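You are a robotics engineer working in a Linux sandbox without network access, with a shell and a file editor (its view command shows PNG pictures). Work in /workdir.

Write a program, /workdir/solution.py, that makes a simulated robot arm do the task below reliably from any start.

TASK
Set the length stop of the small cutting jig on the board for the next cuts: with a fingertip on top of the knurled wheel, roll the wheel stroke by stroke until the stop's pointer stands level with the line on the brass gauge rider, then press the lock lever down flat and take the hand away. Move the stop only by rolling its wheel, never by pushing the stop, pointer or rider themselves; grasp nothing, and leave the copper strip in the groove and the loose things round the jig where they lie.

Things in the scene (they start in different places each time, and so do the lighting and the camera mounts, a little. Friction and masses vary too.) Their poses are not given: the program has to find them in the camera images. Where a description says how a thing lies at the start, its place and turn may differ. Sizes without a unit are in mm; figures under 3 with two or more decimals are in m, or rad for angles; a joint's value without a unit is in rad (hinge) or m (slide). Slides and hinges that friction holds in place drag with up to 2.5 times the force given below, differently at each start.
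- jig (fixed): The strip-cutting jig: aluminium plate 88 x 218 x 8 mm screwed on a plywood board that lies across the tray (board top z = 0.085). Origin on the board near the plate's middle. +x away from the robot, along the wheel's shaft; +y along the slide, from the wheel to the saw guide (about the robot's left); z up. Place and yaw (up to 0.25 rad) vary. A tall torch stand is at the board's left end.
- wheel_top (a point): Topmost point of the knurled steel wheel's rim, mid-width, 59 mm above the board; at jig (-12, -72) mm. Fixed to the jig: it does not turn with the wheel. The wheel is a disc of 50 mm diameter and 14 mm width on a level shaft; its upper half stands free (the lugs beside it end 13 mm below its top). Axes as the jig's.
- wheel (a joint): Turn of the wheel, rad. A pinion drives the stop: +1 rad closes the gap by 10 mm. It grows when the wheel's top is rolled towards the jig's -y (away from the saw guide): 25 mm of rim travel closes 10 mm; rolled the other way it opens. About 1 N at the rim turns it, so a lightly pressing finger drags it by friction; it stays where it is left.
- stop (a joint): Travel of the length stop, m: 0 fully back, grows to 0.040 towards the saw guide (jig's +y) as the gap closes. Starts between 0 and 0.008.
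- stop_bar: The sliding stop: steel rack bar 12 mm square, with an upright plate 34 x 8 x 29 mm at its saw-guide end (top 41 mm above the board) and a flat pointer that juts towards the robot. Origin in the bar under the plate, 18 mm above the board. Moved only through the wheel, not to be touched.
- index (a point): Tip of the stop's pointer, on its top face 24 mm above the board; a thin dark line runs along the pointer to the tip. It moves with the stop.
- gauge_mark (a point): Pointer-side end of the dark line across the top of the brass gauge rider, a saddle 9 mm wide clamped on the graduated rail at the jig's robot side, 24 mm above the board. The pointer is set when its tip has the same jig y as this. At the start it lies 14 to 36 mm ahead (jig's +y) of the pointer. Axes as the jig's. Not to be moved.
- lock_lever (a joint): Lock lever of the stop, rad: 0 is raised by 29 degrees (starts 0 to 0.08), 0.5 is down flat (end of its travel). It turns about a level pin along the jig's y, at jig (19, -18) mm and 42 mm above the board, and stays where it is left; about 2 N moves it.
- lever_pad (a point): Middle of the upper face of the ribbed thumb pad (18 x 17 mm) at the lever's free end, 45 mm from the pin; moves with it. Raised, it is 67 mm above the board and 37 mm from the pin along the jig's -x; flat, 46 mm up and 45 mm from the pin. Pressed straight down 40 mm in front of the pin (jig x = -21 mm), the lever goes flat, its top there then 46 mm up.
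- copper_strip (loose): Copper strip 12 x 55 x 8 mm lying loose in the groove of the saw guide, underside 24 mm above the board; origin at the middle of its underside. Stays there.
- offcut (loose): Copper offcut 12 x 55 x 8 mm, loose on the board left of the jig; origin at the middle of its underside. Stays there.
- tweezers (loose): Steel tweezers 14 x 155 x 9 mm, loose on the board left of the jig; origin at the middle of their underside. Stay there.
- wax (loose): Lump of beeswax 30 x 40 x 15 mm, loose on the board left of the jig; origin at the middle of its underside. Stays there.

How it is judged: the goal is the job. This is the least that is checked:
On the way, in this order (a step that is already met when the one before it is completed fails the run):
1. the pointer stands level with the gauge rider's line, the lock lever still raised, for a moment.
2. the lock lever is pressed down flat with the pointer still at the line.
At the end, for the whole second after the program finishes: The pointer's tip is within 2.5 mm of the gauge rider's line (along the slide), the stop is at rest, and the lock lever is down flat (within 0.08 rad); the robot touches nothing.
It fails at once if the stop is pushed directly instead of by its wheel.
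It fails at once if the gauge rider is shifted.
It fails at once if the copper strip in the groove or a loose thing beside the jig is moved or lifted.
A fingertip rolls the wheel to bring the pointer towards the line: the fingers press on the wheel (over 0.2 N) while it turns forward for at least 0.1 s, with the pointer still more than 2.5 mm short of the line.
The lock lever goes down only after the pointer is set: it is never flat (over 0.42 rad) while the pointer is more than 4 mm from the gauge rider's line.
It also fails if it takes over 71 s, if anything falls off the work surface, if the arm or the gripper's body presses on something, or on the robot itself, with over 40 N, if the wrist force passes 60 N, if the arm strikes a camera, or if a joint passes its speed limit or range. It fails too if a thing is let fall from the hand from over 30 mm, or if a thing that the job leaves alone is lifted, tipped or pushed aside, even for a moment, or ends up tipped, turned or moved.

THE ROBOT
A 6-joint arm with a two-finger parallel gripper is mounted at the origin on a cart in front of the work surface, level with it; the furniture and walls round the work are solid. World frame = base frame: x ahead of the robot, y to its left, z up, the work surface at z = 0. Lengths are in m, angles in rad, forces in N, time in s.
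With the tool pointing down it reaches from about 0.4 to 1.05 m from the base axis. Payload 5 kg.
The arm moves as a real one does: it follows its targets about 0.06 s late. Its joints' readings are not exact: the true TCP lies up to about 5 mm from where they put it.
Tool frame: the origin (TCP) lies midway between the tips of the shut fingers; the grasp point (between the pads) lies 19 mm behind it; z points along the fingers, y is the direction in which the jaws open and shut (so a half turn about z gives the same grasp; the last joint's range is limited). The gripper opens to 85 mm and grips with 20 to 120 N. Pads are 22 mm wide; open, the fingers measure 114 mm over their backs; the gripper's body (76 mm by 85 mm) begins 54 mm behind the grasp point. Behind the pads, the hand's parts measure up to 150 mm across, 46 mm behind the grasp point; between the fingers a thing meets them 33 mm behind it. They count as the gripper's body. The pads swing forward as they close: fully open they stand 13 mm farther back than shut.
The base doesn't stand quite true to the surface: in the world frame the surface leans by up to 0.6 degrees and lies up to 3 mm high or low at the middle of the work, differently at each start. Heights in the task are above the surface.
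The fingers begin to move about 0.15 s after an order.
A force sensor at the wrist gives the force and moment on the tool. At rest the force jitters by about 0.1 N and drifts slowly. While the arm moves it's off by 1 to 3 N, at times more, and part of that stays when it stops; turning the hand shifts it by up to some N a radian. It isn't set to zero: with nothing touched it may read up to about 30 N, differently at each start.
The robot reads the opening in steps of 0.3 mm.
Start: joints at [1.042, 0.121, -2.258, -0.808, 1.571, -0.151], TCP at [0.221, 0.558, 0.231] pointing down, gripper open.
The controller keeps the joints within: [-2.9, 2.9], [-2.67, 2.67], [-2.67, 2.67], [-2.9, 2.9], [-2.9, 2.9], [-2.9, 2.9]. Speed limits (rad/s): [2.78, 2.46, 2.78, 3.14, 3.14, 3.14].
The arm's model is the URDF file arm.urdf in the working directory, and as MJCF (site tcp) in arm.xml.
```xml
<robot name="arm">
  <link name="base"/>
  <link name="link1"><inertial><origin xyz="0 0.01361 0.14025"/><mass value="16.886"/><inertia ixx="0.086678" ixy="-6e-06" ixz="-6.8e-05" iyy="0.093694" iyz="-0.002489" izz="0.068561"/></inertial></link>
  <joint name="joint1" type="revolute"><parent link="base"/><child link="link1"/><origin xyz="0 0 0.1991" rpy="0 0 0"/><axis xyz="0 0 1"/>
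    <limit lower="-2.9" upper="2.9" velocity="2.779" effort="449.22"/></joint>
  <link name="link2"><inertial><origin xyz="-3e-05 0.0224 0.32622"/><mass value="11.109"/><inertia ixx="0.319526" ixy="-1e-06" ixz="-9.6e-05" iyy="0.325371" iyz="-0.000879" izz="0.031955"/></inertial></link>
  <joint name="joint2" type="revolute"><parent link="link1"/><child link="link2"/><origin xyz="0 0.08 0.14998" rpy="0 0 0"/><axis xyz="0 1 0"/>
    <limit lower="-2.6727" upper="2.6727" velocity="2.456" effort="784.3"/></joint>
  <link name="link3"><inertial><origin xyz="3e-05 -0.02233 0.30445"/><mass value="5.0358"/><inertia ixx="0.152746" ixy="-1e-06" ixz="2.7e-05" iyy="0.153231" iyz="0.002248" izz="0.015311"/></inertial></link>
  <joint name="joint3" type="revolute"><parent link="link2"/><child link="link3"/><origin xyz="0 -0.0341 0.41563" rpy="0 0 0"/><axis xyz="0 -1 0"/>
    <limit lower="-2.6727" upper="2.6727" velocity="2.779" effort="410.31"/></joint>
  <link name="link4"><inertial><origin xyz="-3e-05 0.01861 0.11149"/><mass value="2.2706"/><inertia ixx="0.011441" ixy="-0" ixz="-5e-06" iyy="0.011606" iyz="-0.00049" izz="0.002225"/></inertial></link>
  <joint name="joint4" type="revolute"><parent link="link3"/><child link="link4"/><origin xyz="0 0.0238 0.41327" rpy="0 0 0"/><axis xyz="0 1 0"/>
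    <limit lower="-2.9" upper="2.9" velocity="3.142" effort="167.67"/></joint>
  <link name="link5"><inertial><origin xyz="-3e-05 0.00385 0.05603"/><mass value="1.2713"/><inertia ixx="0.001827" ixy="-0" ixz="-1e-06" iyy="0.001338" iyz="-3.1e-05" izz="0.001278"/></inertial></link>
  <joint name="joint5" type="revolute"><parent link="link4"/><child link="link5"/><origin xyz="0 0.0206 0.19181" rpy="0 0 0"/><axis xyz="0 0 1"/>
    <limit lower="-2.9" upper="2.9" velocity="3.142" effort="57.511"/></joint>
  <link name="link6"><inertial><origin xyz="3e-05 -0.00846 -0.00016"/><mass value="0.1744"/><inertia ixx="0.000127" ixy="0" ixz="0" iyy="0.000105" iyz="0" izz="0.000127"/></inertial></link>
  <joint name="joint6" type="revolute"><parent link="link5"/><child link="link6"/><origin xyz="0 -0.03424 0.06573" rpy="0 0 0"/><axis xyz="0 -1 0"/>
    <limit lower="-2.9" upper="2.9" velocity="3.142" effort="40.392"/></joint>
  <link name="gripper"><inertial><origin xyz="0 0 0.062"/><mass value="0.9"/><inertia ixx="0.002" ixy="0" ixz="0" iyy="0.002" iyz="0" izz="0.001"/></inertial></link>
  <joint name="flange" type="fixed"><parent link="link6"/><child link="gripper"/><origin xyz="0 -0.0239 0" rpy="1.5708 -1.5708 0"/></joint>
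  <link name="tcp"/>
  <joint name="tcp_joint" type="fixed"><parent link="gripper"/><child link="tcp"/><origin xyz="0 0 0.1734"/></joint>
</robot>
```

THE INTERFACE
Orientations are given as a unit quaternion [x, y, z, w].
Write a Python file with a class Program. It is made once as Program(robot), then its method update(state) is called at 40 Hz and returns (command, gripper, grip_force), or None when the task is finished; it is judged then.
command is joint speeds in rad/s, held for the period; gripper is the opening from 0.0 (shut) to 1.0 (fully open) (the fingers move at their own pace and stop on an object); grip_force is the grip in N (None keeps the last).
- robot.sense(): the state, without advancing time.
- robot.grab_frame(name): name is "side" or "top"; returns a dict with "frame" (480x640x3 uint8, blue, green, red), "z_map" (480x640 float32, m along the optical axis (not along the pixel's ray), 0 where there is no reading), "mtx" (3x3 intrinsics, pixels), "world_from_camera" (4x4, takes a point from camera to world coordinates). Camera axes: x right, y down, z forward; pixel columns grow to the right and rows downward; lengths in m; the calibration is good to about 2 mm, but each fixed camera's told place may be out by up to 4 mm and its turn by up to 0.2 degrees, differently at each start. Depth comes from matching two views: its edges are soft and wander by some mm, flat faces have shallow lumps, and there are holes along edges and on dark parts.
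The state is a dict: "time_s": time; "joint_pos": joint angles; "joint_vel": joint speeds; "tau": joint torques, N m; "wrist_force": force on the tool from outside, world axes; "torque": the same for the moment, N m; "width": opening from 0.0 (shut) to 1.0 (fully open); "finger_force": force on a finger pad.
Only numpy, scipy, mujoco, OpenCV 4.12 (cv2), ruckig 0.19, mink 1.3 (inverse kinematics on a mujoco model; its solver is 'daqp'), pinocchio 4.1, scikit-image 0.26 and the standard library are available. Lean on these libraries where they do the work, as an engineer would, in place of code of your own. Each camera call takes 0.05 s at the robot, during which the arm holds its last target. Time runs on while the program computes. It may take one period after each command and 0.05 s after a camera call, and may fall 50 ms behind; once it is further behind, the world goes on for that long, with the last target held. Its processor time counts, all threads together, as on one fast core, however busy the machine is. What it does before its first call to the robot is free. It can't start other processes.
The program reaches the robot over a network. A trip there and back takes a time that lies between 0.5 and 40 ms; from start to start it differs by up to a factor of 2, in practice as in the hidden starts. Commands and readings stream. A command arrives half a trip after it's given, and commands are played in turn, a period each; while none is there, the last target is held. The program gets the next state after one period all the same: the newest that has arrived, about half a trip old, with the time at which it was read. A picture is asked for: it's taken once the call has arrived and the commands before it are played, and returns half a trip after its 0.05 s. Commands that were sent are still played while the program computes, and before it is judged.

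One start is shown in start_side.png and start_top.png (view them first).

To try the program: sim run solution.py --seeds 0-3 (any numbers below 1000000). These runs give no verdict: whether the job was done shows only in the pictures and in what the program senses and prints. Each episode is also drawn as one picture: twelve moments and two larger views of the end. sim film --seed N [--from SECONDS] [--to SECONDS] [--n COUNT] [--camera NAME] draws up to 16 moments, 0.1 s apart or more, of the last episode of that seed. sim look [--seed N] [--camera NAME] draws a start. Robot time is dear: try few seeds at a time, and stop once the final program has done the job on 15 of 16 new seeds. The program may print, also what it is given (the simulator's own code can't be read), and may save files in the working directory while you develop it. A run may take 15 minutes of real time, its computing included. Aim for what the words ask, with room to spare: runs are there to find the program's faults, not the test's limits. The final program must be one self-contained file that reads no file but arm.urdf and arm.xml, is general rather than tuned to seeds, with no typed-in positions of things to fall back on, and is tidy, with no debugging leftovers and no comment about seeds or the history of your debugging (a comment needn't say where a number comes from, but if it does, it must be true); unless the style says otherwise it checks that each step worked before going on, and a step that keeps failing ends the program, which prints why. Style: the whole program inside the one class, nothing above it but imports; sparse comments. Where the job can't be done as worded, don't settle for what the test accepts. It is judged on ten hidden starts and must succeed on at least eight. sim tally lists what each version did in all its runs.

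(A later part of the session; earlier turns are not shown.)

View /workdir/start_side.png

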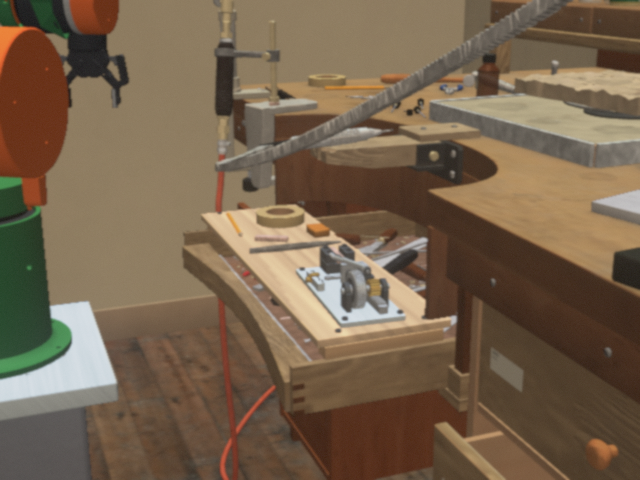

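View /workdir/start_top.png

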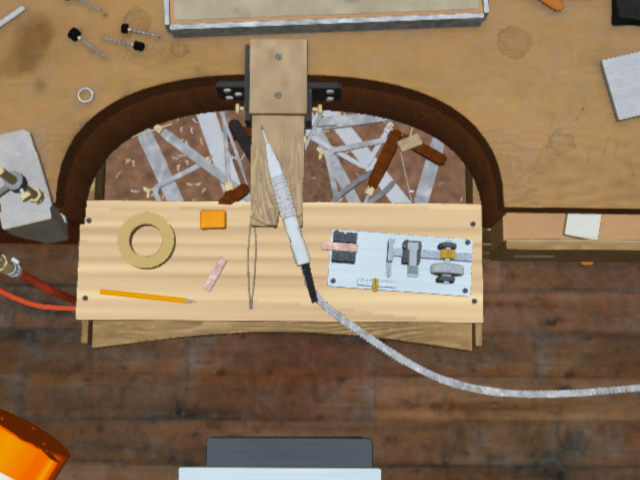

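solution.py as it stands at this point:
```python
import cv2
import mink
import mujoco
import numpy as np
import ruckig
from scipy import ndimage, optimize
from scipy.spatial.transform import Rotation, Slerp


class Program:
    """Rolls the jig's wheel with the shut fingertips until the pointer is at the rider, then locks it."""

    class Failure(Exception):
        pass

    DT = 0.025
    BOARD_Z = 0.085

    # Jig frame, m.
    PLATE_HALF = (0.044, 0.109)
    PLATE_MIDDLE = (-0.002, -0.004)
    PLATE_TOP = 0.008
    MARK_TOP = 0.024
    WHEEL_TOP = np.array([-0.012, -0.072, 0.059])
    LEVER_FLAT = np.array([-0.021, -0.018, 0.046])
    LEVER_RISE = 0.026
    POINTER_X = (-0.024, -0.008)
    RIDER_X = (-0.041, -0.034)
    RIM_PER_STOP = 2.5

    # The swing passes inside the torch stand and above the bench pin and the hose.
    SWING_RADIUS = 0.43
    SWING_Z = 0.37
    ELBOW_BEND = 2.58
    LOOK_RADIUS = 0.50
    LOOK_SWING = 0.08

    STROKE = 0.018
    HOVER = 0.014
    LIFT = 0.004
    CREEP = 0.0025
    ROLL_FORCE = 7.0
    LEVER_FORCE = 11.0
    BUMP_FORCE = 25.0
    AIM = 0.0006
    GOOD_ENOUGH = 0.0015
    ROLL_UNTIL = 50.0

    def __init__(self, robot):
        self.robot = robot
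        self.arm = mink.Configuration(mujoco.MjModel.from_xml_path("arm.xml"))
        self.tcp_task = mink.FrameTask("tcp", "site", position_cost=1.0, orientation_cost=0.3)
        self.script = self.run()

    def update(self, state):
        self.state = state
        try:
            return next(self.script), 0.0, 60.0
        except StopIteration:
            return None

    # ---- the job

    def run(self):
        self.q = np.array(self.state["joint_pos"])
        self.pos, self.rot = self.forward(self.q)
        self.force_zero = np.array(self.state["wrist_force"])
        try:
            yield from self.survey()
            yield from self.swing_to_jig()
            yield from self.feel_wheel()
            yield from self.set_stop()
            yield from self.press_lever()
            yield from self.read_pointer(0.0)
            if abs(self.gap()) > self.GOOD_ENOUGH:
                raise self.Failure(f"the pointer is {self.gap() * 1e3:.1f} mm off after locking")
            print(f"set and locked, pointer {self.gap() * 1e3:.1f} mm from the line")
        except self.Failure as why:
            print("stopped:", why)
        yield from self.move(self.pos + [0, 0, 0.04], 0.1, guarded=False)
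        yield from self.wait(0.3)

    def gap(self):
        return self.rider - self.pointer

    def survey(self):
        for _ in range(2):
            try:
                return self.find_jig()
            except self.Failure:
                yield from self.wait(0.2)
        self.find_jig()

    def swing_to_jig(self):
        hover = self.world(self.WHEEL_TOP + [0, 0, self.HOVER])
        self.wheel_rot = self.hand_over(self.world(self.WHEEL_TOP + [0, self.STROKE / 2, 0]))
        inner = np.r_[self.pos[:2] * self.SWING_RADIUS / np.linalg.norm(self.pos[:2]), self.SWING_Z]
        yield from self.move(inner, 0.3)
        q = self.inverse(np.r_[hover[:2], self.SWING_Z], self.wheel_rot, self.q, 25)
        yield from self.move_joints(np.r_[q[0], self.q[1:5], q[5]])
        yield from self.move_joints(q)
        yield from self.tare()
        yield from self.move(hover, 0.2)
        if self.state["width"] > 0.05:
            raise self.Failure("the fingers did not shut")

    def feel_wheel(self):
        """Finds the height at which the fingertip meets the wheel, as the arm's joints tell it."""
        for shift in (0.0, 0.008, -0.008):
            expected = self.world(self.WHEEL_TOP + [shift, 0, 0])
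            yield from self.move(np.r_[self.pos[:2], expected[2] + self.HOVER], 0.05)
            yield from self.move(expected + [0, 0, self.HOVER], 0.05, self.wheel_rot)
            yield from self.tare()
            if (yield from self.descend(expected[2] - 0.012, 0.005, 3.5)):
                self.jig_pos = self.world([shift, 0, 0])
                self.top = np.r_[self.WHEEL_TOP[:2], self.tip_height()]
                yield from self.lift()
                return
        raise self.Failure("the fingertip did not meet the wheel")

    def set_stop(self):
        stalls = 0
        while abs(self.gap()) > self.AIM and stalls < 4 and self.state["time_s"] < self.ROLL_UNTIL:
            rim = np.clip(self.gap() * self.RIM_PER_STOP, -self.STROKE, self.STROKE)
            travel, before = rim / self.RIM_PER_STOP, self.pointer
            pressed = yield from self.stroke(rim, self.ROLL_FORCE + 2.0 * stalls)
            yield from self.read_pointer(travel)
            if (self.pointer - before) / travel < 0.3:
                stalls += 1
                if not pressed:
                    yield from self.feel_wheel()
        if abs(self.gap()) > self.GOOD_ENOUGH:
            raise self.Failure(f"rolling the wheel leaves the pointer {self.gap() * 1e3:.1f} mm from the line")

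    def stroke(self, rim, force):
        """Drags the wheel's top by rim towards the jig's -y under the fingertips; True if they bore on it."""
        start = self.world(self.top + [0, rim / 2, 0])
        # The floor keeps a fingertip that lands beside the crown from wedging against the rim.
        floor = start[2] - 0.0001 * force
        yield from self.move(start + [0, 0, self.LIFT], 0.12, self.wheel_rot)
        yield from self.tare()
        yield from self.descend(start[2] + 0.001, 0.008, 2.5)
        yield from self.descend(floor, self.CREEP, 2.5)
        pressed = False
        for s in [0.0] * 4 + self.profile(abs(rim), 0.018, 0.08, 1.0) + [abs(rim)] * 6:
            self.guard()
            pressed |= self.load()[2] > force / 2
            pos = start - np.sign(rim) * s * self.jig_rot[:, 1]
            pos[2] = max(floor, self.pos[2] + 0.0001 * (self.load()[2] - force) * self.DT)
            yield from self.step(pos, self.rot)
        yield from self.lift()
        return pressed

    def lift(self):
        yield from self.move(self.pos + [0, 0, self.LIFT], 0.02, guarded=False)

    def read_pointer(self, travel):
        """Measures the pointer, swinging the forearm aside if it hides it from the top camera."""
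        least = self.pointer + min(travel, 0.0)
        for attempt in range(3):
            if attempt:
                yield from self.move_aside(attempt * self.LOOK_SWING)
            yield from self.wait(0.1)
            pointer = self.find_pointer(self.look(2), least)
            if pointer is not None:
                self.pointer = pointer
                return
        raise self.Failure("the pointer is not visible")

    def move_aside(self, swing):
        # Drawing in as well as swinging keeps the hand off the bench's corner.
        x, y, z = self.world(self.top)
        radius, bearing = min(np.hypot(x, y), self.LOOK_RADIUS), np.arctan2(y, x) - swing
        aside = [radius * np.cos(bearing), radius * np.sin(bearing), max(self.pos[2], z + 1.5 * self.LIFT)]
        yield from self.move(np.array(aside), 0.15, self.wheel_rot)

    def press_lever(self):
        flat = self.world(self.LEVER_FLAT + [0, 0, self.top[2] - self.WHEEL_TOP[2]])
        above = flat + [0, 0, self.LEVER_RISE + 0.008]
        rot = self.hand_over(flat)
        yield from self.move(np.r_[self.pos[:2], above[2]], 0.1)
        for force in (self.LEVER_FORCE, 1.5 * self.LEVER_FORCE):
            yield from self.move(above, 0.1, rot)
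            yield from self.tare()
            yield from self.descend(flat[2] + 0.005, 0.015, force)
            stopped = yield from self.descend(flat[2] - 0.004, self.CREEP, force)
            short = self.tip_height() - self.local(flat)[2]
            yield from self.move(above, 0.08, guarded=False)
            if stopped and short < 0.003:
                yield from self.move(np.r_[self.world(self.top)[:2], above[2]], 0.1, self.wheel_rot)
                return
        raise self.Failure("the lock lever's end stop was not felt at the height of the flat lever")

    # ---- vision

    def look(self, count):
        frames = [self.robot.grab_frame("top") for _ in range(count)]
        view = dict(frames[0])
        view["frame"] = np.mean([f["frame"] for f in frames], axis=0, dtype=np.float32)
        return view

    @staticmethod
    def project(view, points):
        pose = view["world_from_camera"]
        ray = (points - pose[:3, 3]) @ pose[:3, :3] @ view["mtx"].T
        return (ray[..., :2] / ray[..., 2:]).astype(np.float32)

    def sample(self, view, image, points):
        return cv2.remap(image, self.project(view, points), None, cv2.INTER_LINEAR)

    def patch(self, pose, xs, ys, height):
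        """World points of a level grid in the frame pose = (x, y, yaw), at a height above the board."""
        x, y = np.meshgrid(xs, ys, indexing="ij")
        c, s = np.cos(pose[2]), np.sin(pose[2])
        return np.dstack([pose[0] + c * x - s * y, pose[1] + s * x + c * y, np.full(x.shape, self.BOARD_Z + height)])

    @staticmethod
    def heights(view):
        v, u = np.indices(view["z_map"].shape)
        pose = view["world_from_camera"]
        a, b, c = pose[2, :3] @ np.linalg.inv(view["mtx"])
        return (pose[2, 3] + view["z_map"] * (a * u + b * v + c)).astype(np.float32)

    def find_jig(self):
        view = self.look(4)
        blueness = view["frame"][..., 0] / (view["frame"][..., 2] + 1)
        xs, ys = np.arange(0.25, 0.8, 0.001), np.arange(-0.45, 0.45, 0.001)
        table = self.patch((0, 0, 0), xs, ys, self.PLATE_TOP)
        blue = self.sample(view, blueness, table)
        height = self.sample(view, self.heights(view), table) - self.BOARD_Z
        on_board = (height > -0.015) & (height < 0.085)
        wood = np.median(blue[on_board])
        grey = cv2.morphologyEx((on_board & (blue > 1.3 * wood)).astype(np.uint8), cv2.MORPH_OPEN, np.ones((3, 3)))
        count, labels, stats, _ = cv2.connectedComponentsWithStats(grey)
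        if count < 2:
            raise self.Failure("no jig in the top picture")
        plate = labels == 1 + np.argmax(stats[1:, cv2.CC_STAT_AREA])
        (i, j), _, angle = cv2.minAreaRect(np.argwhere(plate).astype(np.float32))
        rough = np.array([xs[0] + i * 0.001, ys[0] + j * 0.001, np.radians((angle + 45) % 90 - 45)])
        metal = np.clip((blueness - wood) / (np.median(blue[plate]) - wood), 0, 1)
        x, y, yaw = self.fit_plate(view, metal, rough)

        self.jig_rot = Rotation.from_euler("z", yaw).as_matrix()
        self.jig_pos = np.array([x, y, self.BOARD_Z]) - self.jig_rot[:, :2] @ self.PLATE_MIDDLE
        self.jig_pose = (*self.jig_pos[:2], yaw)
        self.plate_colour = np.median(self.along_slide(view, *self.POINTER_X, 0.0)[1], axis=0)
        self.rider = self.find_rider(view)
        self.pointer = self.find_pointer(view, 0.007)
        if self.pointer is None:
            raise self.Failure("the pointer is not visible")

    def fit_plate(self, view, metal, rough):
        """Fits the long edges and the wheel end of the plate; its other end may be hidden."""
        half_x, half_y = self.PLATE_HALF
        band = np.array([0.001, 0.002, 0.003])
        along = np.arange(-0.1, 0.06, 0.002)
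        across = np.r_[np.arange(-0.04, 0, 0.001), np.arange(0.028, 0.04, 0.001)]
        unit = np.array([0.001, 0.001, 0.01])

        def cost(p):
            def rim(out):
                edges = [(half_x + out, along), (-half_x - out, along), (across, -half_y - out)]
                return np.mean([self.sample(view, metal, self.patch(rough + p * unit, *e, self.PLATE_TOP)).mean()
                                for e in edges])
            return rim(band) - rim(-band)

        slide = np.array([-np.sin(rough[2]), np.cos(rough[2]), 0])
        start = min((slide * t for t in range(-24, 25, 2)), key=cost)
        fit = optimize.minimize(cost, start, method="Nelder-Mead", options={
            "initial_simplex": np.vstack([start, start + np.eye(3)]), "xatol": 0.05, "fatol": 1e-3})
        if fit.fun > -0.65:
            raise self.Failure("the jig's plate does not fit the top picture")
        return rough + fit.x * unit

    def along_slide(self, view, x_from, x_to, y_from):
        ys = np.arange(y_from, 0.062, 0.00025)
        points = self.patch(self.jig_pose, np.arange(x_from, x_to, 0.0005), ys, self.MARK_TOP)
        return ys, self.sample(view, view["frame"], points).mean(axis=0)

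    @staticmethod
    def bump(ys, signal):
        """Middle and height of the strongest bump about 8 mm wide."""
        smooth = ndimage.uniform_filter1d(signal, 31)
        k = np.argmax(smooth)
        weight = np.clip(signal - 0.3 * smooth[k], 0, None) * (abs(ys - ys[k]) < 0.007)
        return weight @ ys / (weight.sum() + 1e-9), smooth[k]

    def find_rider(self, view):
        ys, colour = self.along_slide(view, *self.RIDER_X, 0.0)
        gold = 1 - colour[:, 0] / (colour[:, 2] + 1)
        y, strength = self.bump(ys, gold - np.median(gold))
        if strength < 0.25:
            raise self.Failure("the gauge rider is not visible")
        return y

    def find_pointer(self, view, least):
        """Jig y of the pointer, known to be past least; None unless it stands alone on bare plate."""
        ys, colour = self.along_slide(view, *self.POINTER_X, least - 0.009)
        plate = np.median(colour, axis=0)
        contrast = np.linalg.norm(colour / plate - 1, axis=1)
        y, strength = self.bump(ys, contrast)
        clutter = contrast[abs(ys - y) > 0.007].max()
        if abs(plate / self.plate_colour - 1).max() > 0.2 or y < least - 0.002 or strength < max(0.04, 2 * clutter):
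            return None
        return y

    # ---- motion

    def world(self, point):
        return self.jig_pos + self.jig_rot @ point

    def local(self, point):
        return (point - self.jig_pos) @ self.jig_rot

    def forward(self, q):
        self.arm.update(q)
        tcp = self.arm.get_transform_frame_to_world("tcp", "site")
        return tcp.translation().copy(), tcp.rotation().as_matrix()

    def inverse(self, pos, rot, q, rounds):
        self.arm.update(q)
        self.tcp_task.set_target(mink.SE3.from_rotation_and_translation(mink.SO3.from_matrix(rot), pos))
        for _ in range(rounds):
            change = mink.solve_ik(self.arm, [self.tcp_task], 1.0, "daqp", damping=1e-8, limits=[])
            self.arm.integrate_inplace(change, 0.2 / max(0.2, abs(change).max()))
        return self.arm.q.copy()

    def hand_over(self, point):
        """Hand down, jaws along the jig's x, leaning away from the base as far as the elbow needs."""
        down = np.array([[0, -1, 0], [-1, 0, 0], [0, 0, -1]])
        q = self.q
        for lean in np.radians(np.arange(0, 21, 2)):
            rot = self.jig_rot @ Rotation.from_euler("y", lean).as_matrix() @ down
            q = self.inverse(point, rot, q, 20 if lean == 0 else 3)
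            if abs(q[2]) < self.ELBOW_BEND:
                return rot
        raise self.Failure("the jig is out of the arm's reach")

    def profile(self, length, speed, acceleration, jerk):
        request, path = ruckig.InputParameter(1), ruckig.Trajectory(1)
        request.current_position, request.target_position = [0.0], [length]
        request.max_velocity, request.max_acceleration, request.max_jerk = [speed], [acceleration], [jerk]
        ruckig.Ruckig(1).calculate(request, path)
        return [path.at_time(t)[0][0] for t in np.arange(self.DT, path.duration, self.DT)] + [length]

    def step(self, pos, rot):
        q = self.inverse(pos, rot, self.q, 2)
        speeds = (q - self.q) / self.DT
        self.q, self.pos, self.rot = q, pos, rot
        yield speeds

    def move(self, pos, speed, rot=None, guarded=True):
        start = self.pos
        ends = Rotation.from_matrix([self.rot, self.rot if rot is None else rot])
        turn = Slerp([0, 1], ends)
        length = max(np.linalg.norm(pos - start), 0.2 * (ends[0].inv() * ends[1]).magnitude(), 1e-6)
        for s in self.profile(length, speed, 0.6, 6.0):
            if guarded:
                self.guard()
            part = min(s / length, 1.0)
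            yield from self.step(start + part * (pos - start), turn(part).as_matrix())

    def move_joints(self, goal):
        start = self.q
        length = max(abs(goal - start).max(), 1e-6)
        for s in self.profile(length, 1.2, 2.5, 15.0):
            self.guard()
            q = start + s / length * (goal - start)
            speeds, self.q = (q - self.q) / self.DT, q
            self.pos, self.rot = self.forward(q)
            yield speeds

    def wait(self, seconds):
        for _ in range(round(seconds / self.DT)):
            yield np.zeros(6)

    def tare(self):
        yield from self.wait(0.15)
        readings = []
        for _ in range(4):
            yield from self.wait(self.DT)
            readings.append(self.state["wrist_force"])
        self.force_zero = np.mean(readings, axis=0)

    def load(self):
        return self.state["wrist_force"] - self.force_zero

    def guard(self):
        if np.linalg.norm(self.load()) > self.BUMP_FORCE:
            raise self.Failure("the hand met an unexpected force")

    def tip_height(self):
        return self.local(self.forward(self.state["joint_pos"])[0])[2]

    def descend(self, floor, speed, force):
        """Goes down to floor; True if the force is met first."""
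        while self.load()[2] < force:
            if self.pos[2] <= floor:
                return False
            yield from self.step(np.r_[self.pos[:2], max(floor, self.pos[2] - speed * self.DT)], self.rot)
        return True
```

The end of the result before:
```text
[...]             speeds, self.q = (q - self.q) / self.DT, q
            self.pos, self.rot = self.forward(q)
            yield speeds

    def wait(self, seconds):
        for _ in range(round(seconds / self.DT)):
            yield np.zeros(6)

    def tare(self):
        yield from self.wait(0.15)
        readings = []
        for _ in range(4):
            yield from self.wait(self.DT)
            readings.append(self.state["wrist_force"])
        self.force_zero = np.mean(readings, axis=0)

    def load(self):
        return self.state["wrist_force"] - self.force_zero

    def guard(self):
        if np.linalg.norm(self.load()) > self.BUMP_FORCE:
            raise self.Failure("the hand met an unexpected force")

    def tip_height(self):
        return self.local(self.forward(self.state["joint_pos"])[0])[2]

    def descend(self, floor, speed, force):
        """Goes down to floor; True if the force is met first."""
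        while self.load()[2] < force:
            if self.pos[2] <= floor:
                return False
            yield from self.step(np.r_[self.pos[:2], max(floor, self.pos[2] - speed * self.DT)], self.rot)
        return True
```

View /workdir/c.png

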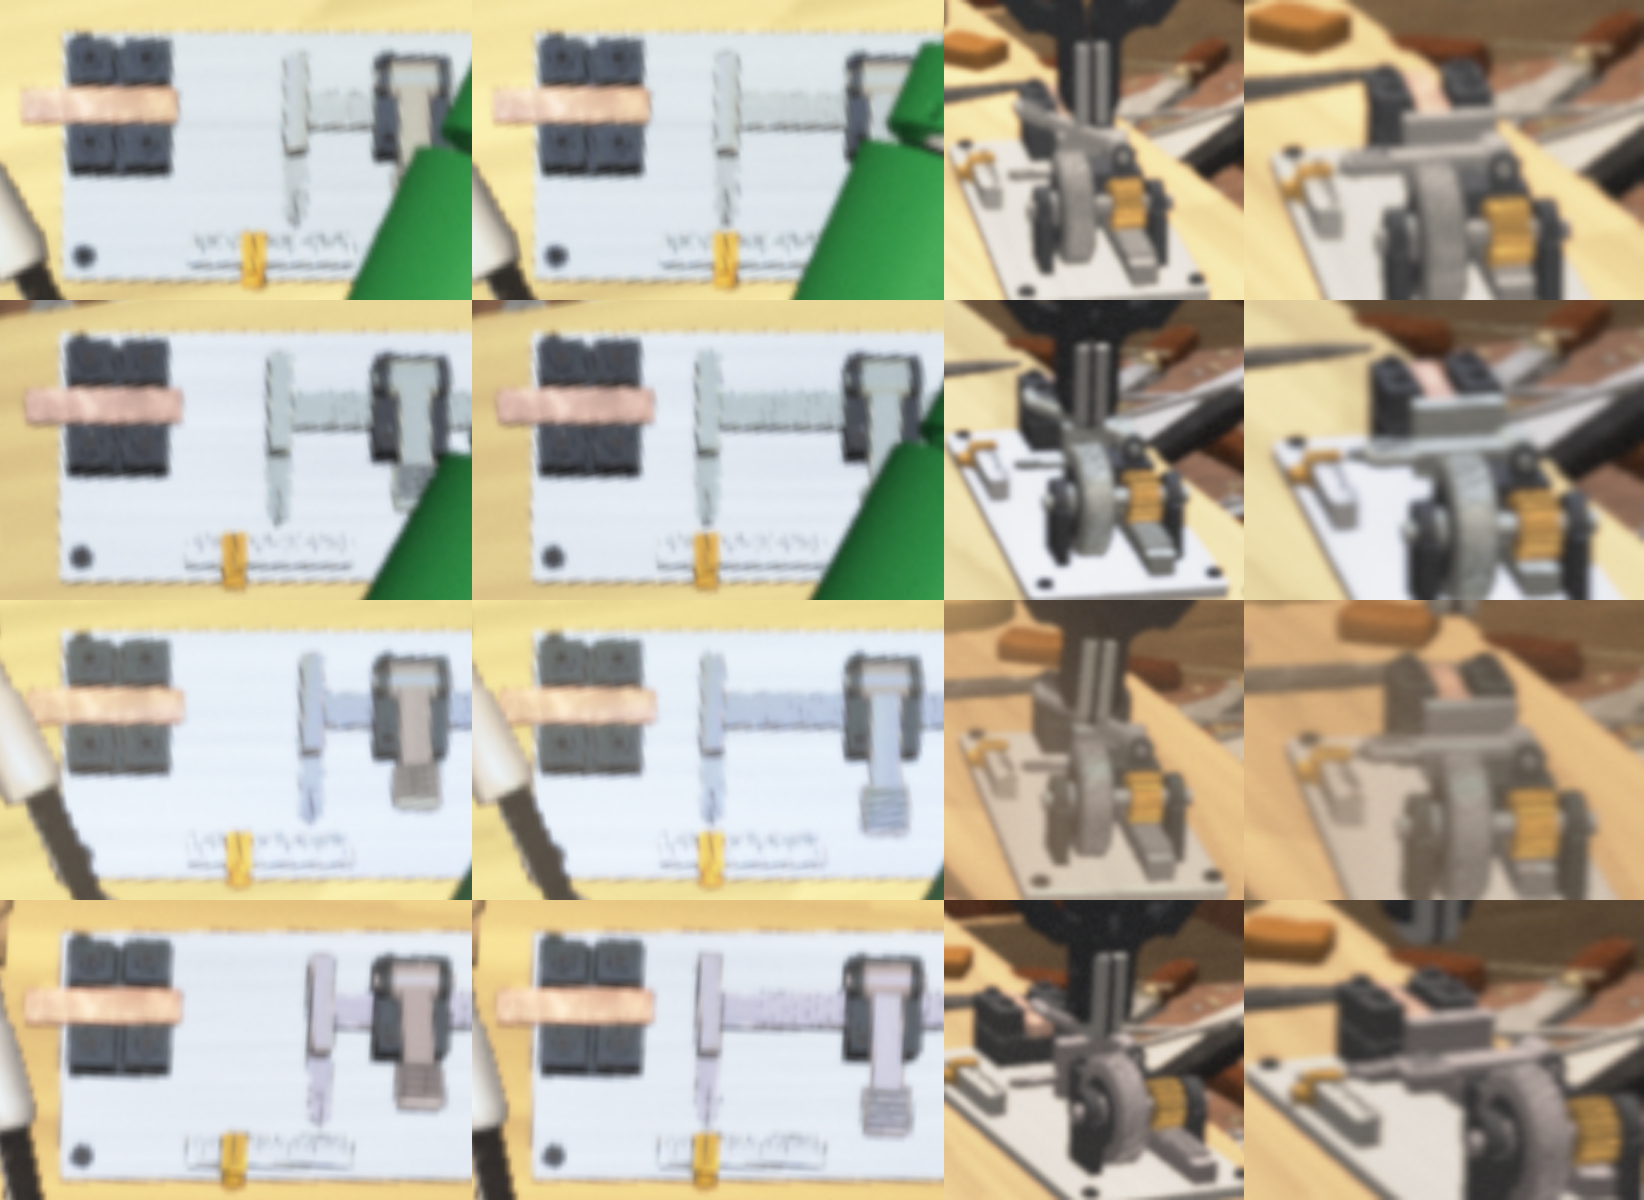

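```bash
cd /workdir; python3 - <<'E'
s=open('solution.py').read()
s=s.replace("flat[2] + 0.005, 0.015, force","flat[2] + 0.005, 0.01, force").replace("jig_pose","seen_pose")
s=s.replace("start[2] - 0.0001 * force","start[2] - self.DEPTH_PER_N * force").replace("self.pos[2] + 0.0001 * (self.load()","self.pos[2] + self.SPEED_PER_N * (self.load()")
s=s.replace("    LEVER_FORCE =","    DEPTH_PER_N = 0.0001\n    SPEED_PER_N = 0.0001\n    LEVER_FORCE =",1)
s=s.replace("    ELBOW_BEND = 2.58\n","\n    ELBOW_BEND = 2.58\n").replace("    LOOK_SWING = 0.08\n\n","    LOOK_SWING = 0.08\n")
s=s.replace("{self.gap() * 1e3:.1f} mm from the line\")\n        except","{abs(self.gap()) * 1e3:.1f} mm from the line\")\n        except")
open('solution.py','w').write(s)
import pickle,glob,numpy as np
for f in glob.glob('logs/*'):
    q=np.array([l[0]['joint_pos'] for l in pickle.load(open(f,'rb'))['log']]);print(abs(q).max(0).round(2))
E
sim run solution.py --seeds 100-103; sim run solution.py --seeds 104-107
```

```text
[1.04 0.63 2.57 1.06 1.57 1.22]
[1.04 0.63 2.57 1.2  1.57 0.97]
[1.04 0.63 2.57 1.18 1.57 0.78]
[1.04 0.63 2.56 1.24 1.57 1.16]
[1.04 0.63 2.56 1.19 1.57 1.25]
seed 100: ran (38.78 s)
  peaks (forces smoothed over 0.04 s; joint_speed as a share of its limit): {'wrist_N': 17.56, 'joint_speed': 0.45}
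  printed:
    set and locked, pointer 0.1 mm from the line
seed 101: ran (38.48 s, 0.06 s of it while the program computed)
  peaks (forces smoothed over 0.04 s; joint_speed as a share of its limit): {'wrist_N': 18.94, 'joint_speed': 0.45}
  printed:
    set and locked, pointer 0.3 mm from the line
seed 102: ran (31.92 s)
  peaks (forces smoothed over 0.04 s; joint_speed as a share of its limit): {'wrist_N': 19.03, 'joint_speed': 0.45}
  printed:
    set and locked, pointer 0.4 mm from the line
seed 103: ran (45.98 s)
  peaks (forces smoothed over 0.04 s; joint_speed as a share of its limit): {'wrist_N': 17.36, 'joint_speed': 0.45}
  printed:
    set and locked, pointer 0.4 mm from the line
seed 100 drawn, picture: /workdir/pics/film_28_100.png
seed 101 drawn, picture: /workdir/pics/film_28_101.png
seed 102 drawn, picture: /workdir/pics/film_28_102.png
seed 103 drawn, picture: /workdir/pics/film_28_103.png
4 run
seed 104: ran (32.06 s)
  peaks (forces smoothed over 0.04 s; joint_speed as a share of its limit): {'wrist_N': 18.83, 'joint_speed': 0.45}
  printed:
    set and locked, pointer 0.2 mm from the line
seed 105: ran (40.67 s, 0.07 s of it while the program computed)
  peaks (forces smoothed over 0.04 s; joint_speed as a share of its limit): {'wrist_N': 16.59, 'joint_speed': 0.45}
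  printed:
    set and locked, pointer 0.4 mm from the line
seed 106: ran (35.68 s)
  peaks (forces smoothed over 0.04 s; joint_speed as a share of its limit): {'wrist_N': 17.26, 'joint_speed': 0.45}
  printed:
    set and locked, pointer 0.0 mm from the line
seed 107: ran (39.83 s)
  peaks (forces smoothed over 0.04 s; joint_speed as a share of its limit): {'wrist_N': 17.93, 'joint_speed': 0.45}
  printed:
    set and locked, pointer 0.3 mm from the line
seed 104 drawn, picture: /workdir/pics/film_32_104.png
seed 105 drawn, picture: /workdir/pics/film_32_105.png
seed 106 drawn, picture: /workdir/pics/film_32_106.png
seed 107 drawn, picture: /workdir/pics/film_32_107.png
4 run
```

```bash
cd /workdir; sim run solution.py --seeds 108-111 | grep -v -e drawn -e printed; sim run solution.py --seeds 112-115 | grep -v -e drawn -e printed; python3 - <<'E'
import cv2,glob,numpy as np
T=[]
for n in range(100,116):
    im=cv2.imread(glob.glob(f'pics/film_*_{n}.png')[0])
    a=cv2.resize(im[845:975,270:430],None,fx=3,fy=3,interpolation=cv2.INTER_CUBIC);b=cv2.resize(im[880:1010,840:1000],None,fx=3,fy=3,interpolation=cv2.INTER_CUBIC)
    t=np.hstack([a,b]);cv2.putText(t,str(n),(5,25),0,.9,(0,0,255),2);T.append(t)
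for o,name in((0,'a.png'),(8,'b.png')): cv2.imwrite(name,np.vstack([np.hstack(T[o+i:o+i+2]) for i in range(0,8,2)]))
E
sim tally
```

View /workdir/a.png

View /workdir/b.png

```text
seed 108: ran (38.65 s, 0.06 s of it while the program computed)
  peaks (forces smoothed over 0.04 s; joint_speed as a share of its limit): {'wrist_N': 18.35, 'joint_speed': 0.45}
    set and locked, pointer 0.1 mm from the line
seed 109: ran (34.74 s, 0.06 s of it while the program computed)
  peaks (forces smoothed over 0.04 s; joint_speed as a share of its limit): {'wrist_N': 16.65, 'joint_speed': 0.45}
    set and locked, pointer 0.0 mm from the line
seed 110: ran (35.71 s)
  peaks (forces smoothed over 0.04 s; joint_speed as a share of its limit): {'wrist_N': 17.93, 'joint_speed': 0.45}
    set and locked, pointer 0.2 mm from the line
seed 111: ran (34.7 s, 0.06 s of it while the program computed)
  peaks (forces smoothed over 0.04 s; joint_speed as a share of its limit): {'wrist_N': 16.08, 'joint_speed': 0.45}
    set and locked, pointer 0.1 mm from the line
4 run
seed 112: ran (40.23 s)
  peaks (forces smoothed over 0.04 s; joint_speed as a share of its limit): {'wrist_N': 19.88, 'joint_speed': 0.45}
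    set and locked, pointer 0.2 mm from the line
seed 113: ran (31.31 s, 0.05 s of it while the program computed)
  peaks (forces smoothed over 0.04 s; joint_speed as a share of its limit): {'wrist_N': 17.51, 'joint_speed': 0.45}
    set and locked, pointer 0.1 mm from the line
seed 114: ran (39.18 s)
  peaks (forces smoothed over 0.04 s; joint_speed as a share of its limit): {'wrist_N': 16.73, 'joint_speed': 0.45}
    set and locked, pointer 0.0 mm from the line
seed 115: ran (36.24 s)
  peaks (forces smoothed over 0.04 s; joint_speed as a share of its limit): {'wrist_N': 18.19, 'joint_speed': 0.45}
    set and locked, pointer 0.5 mm from the line
4 run
version 1, grab.py: 4 runs, on seeds 0-3; peak wrist force 0 N, highest fall 0 mm, largest shift of a thing to be left alone 0 mm
version 2, grab.py: 12 runs, on seeds 4-15; peak wrist force 0 N, highest fall 0 mm, largest shift of a thing to be left alone 0 mm
version 3, dev.py: 1 runs, on seeds 0; peak wrist force 38 N, highest fall 0 mm, largest shift of a thing to be left alone 0 mm
version 4, dev.py: 3 runs, on seeds 1-3; peak wrist force 19 N, highest fall 0 mm, largest shift of a thing to be left alone 0 mm
version 5, dev.py: 1 runs, on seeds 2; peak wrist force 19 N, highest fall 0 mm, largest shift of a thing to be left alone 0 mm
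version 6, dev.py: 1 runs, on seeds 3; peak wrist force 15 N, highest fall 0 mm, largest shift of a thing to be left alone 0 mm
version 7, dev.py: 1 runs, on seeds 10; peak wrist force 18 N, highest fall 0 mm, largest shift of a thing to be left alone 0 mm
version 8, dev.py: 1 runs, on seeds 12; peak wrist force 19 N, highest fall 0 mm, largest shift of a thing to be left alone 0 mm
version 9, solution.py as it stands: 16 runs, on seeds 100-115; peak wrist force 20 N, highest fall 0 mm, largest shift of a thing to be left alone 0 mm
```

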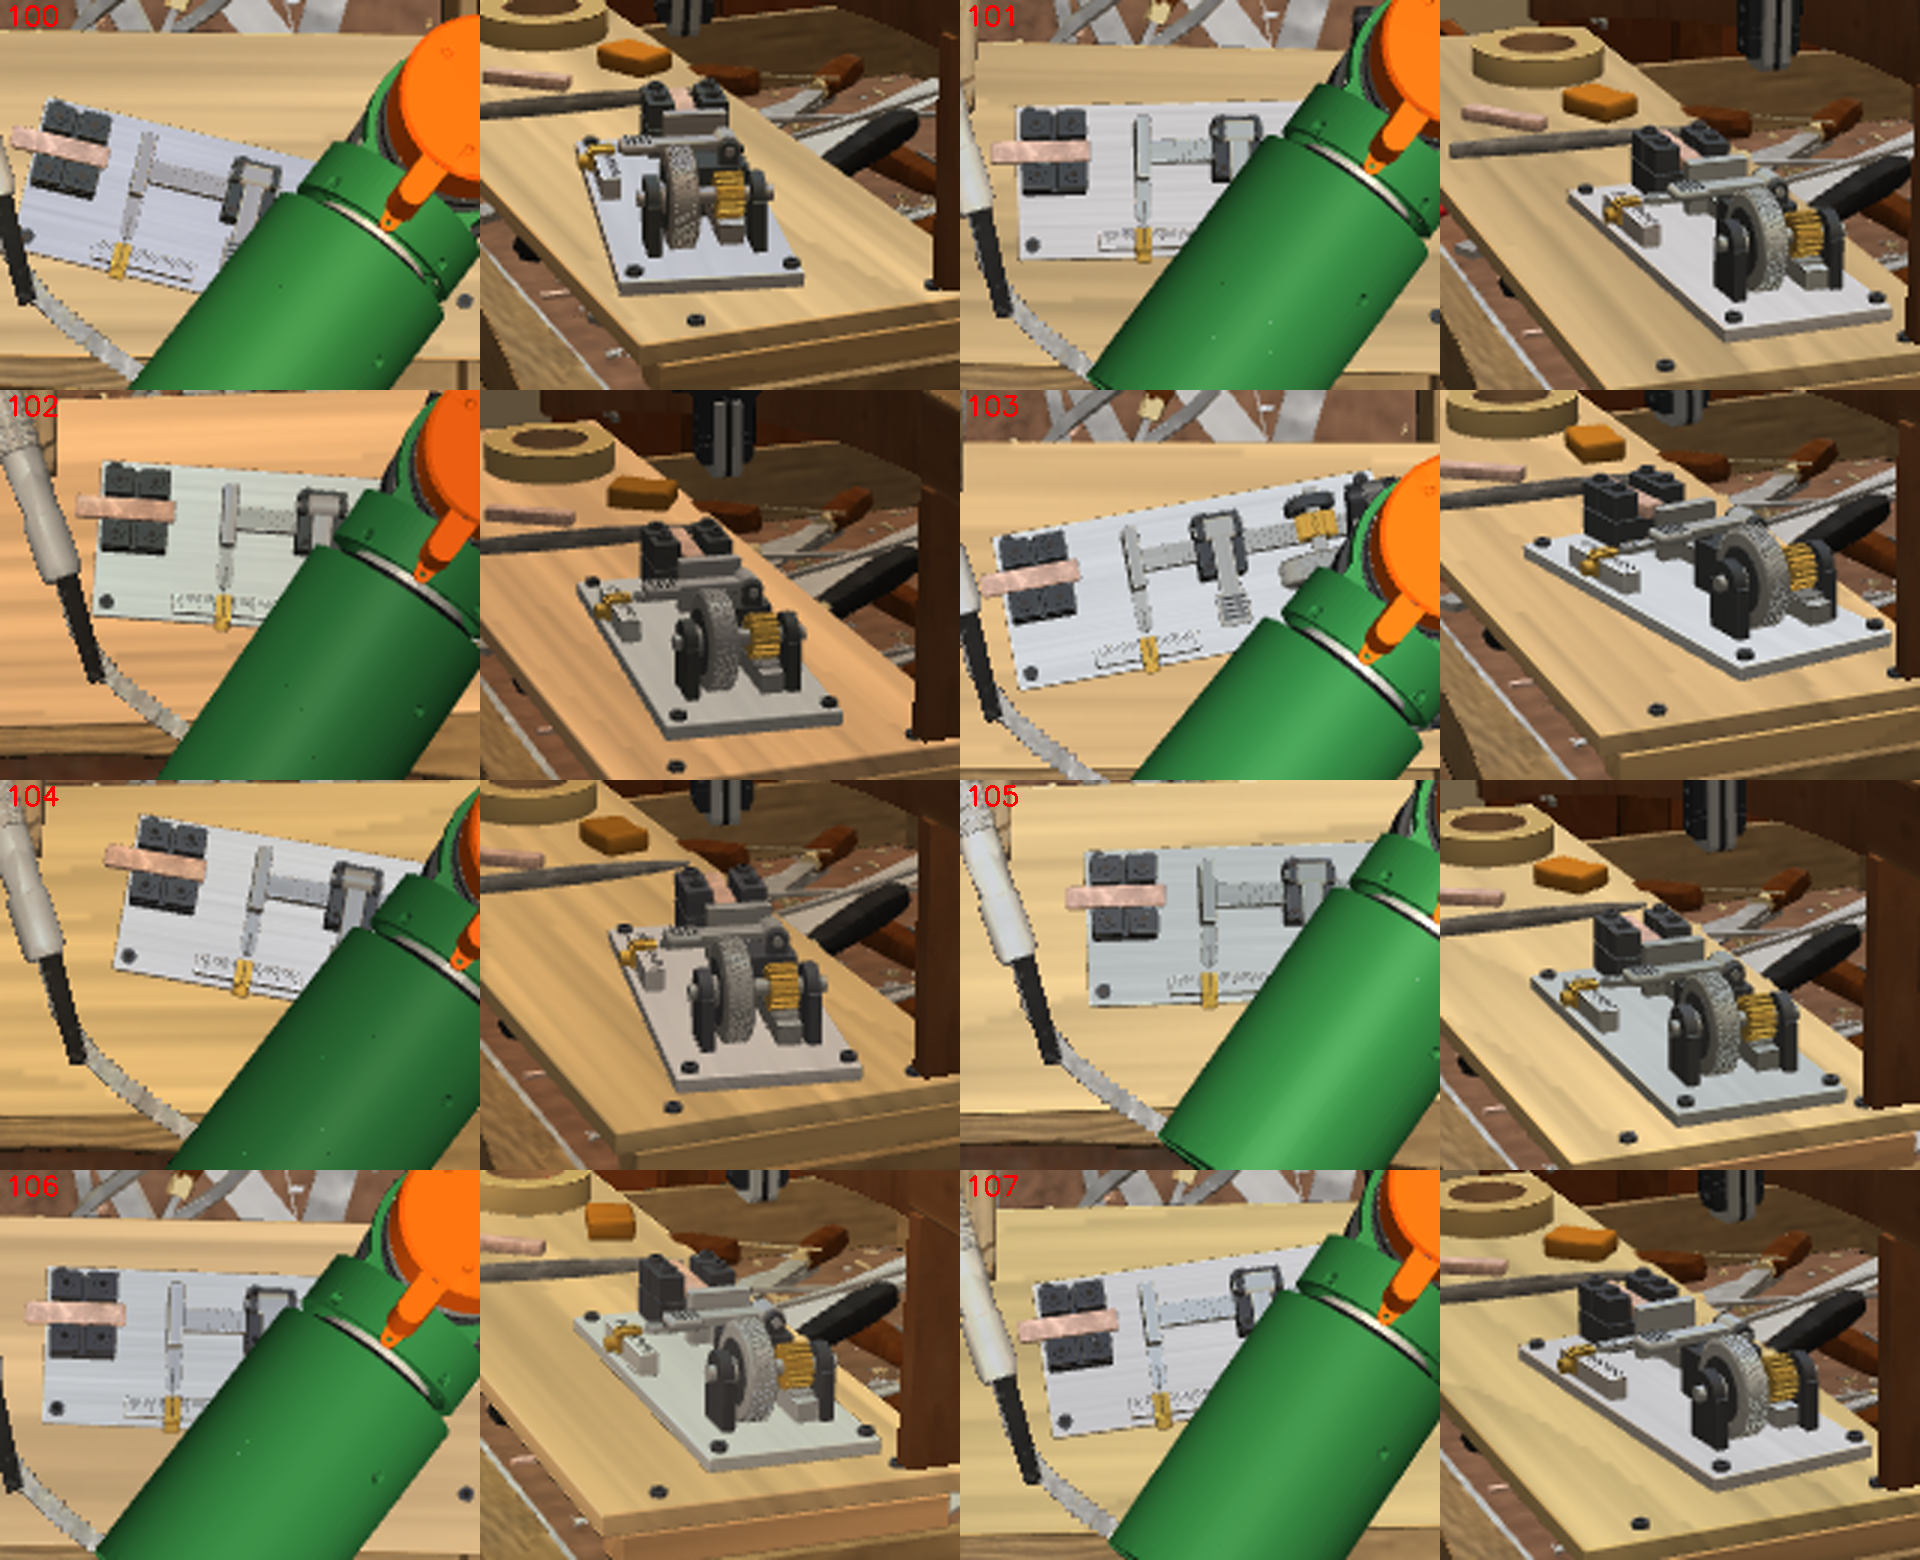

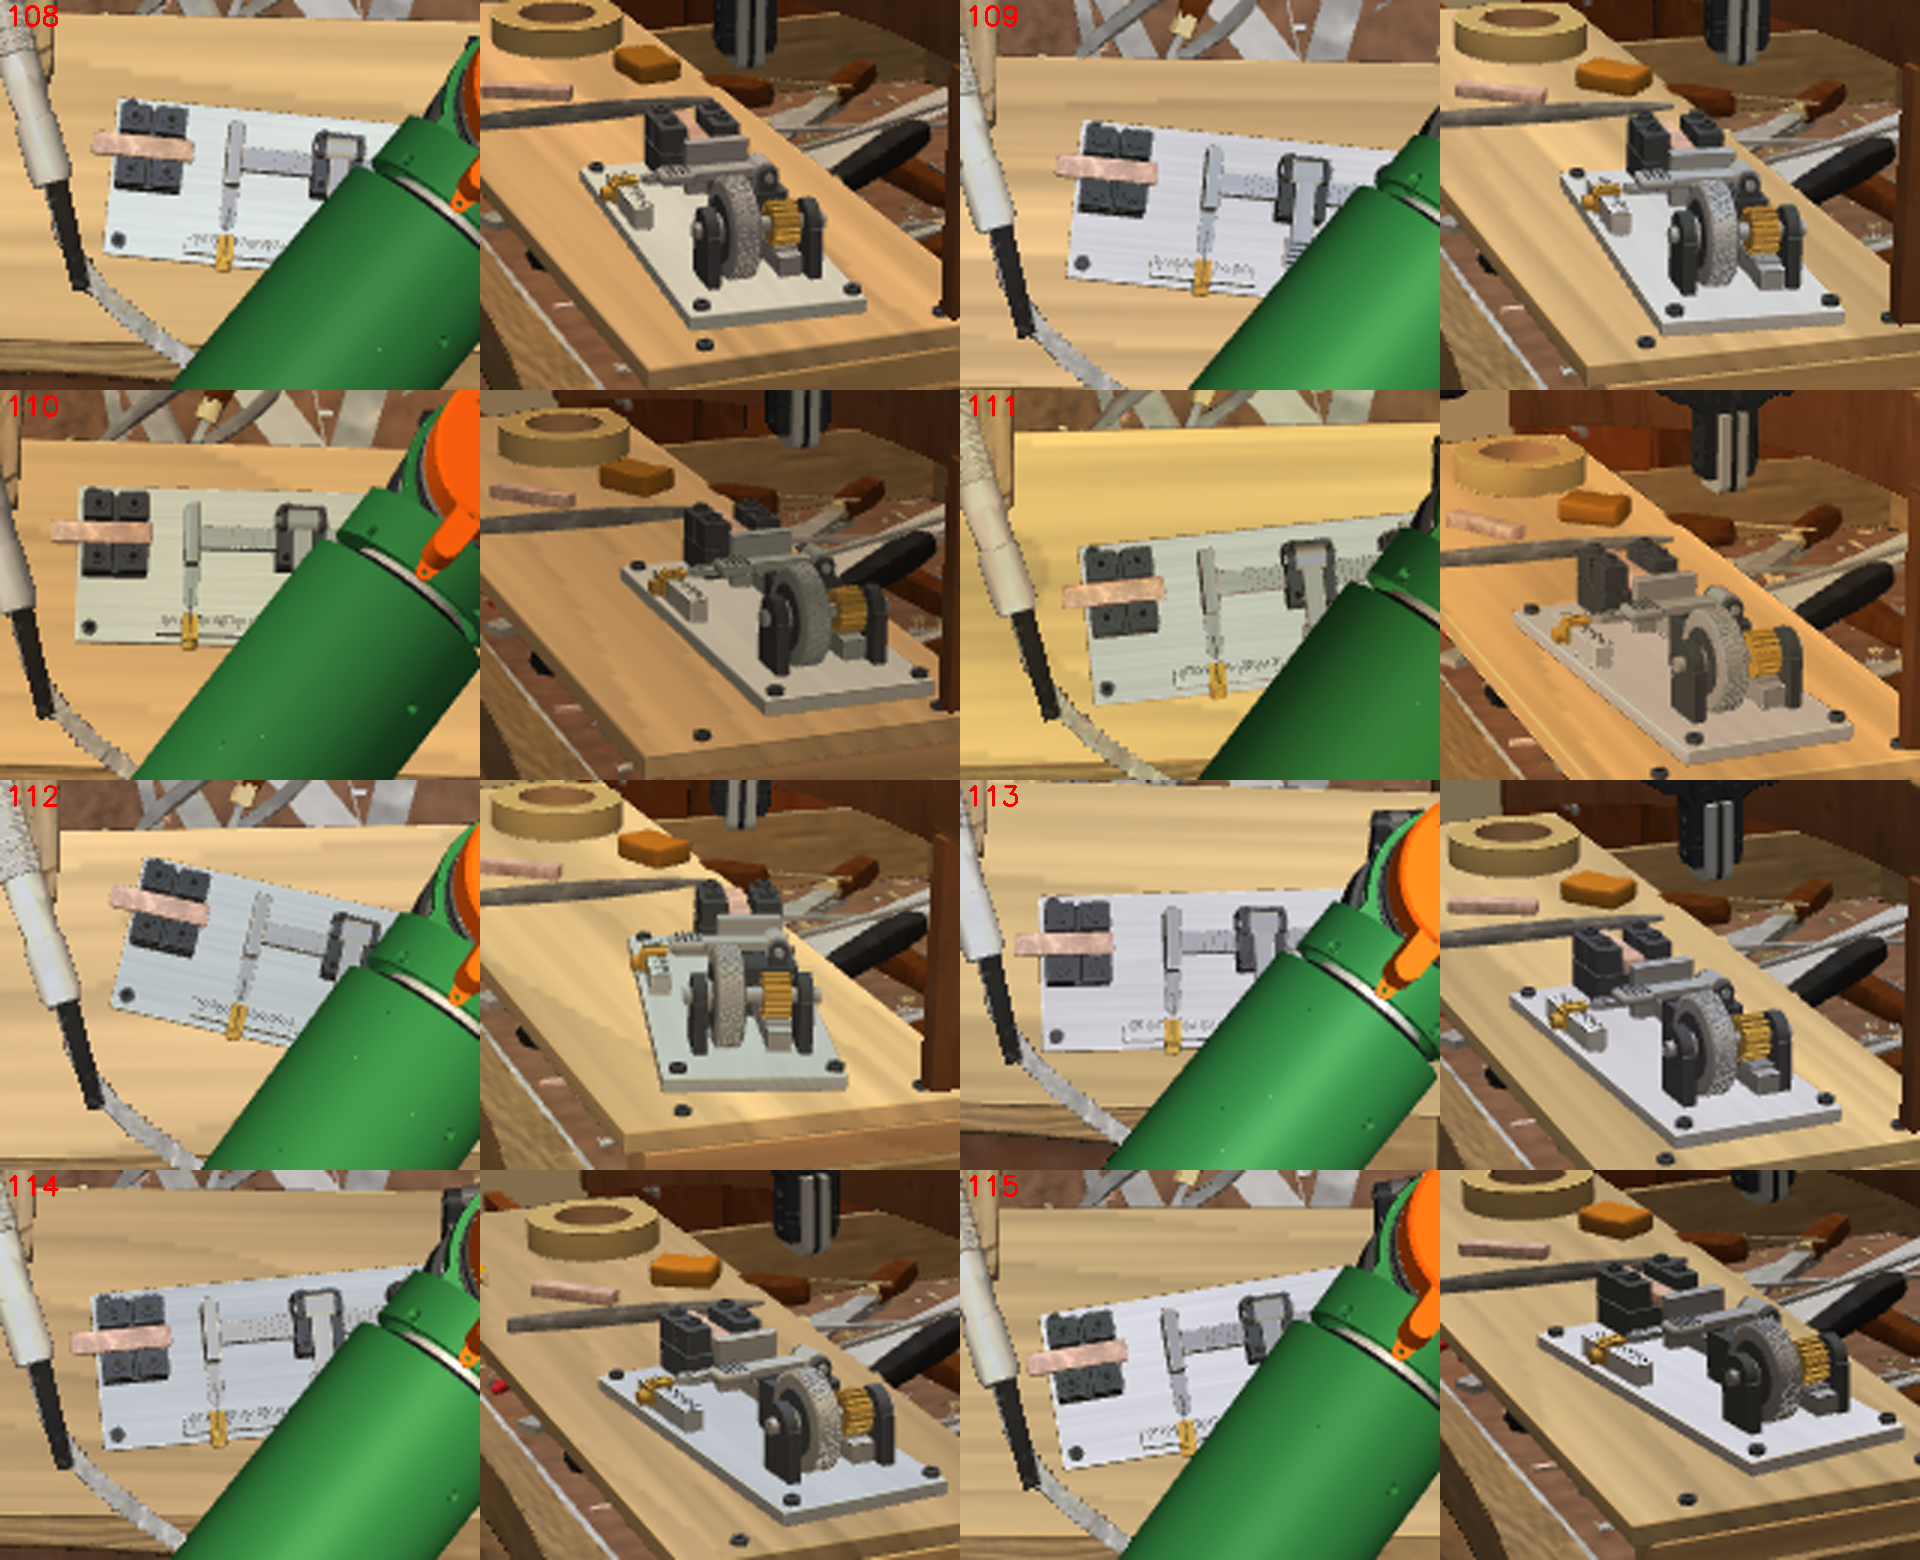

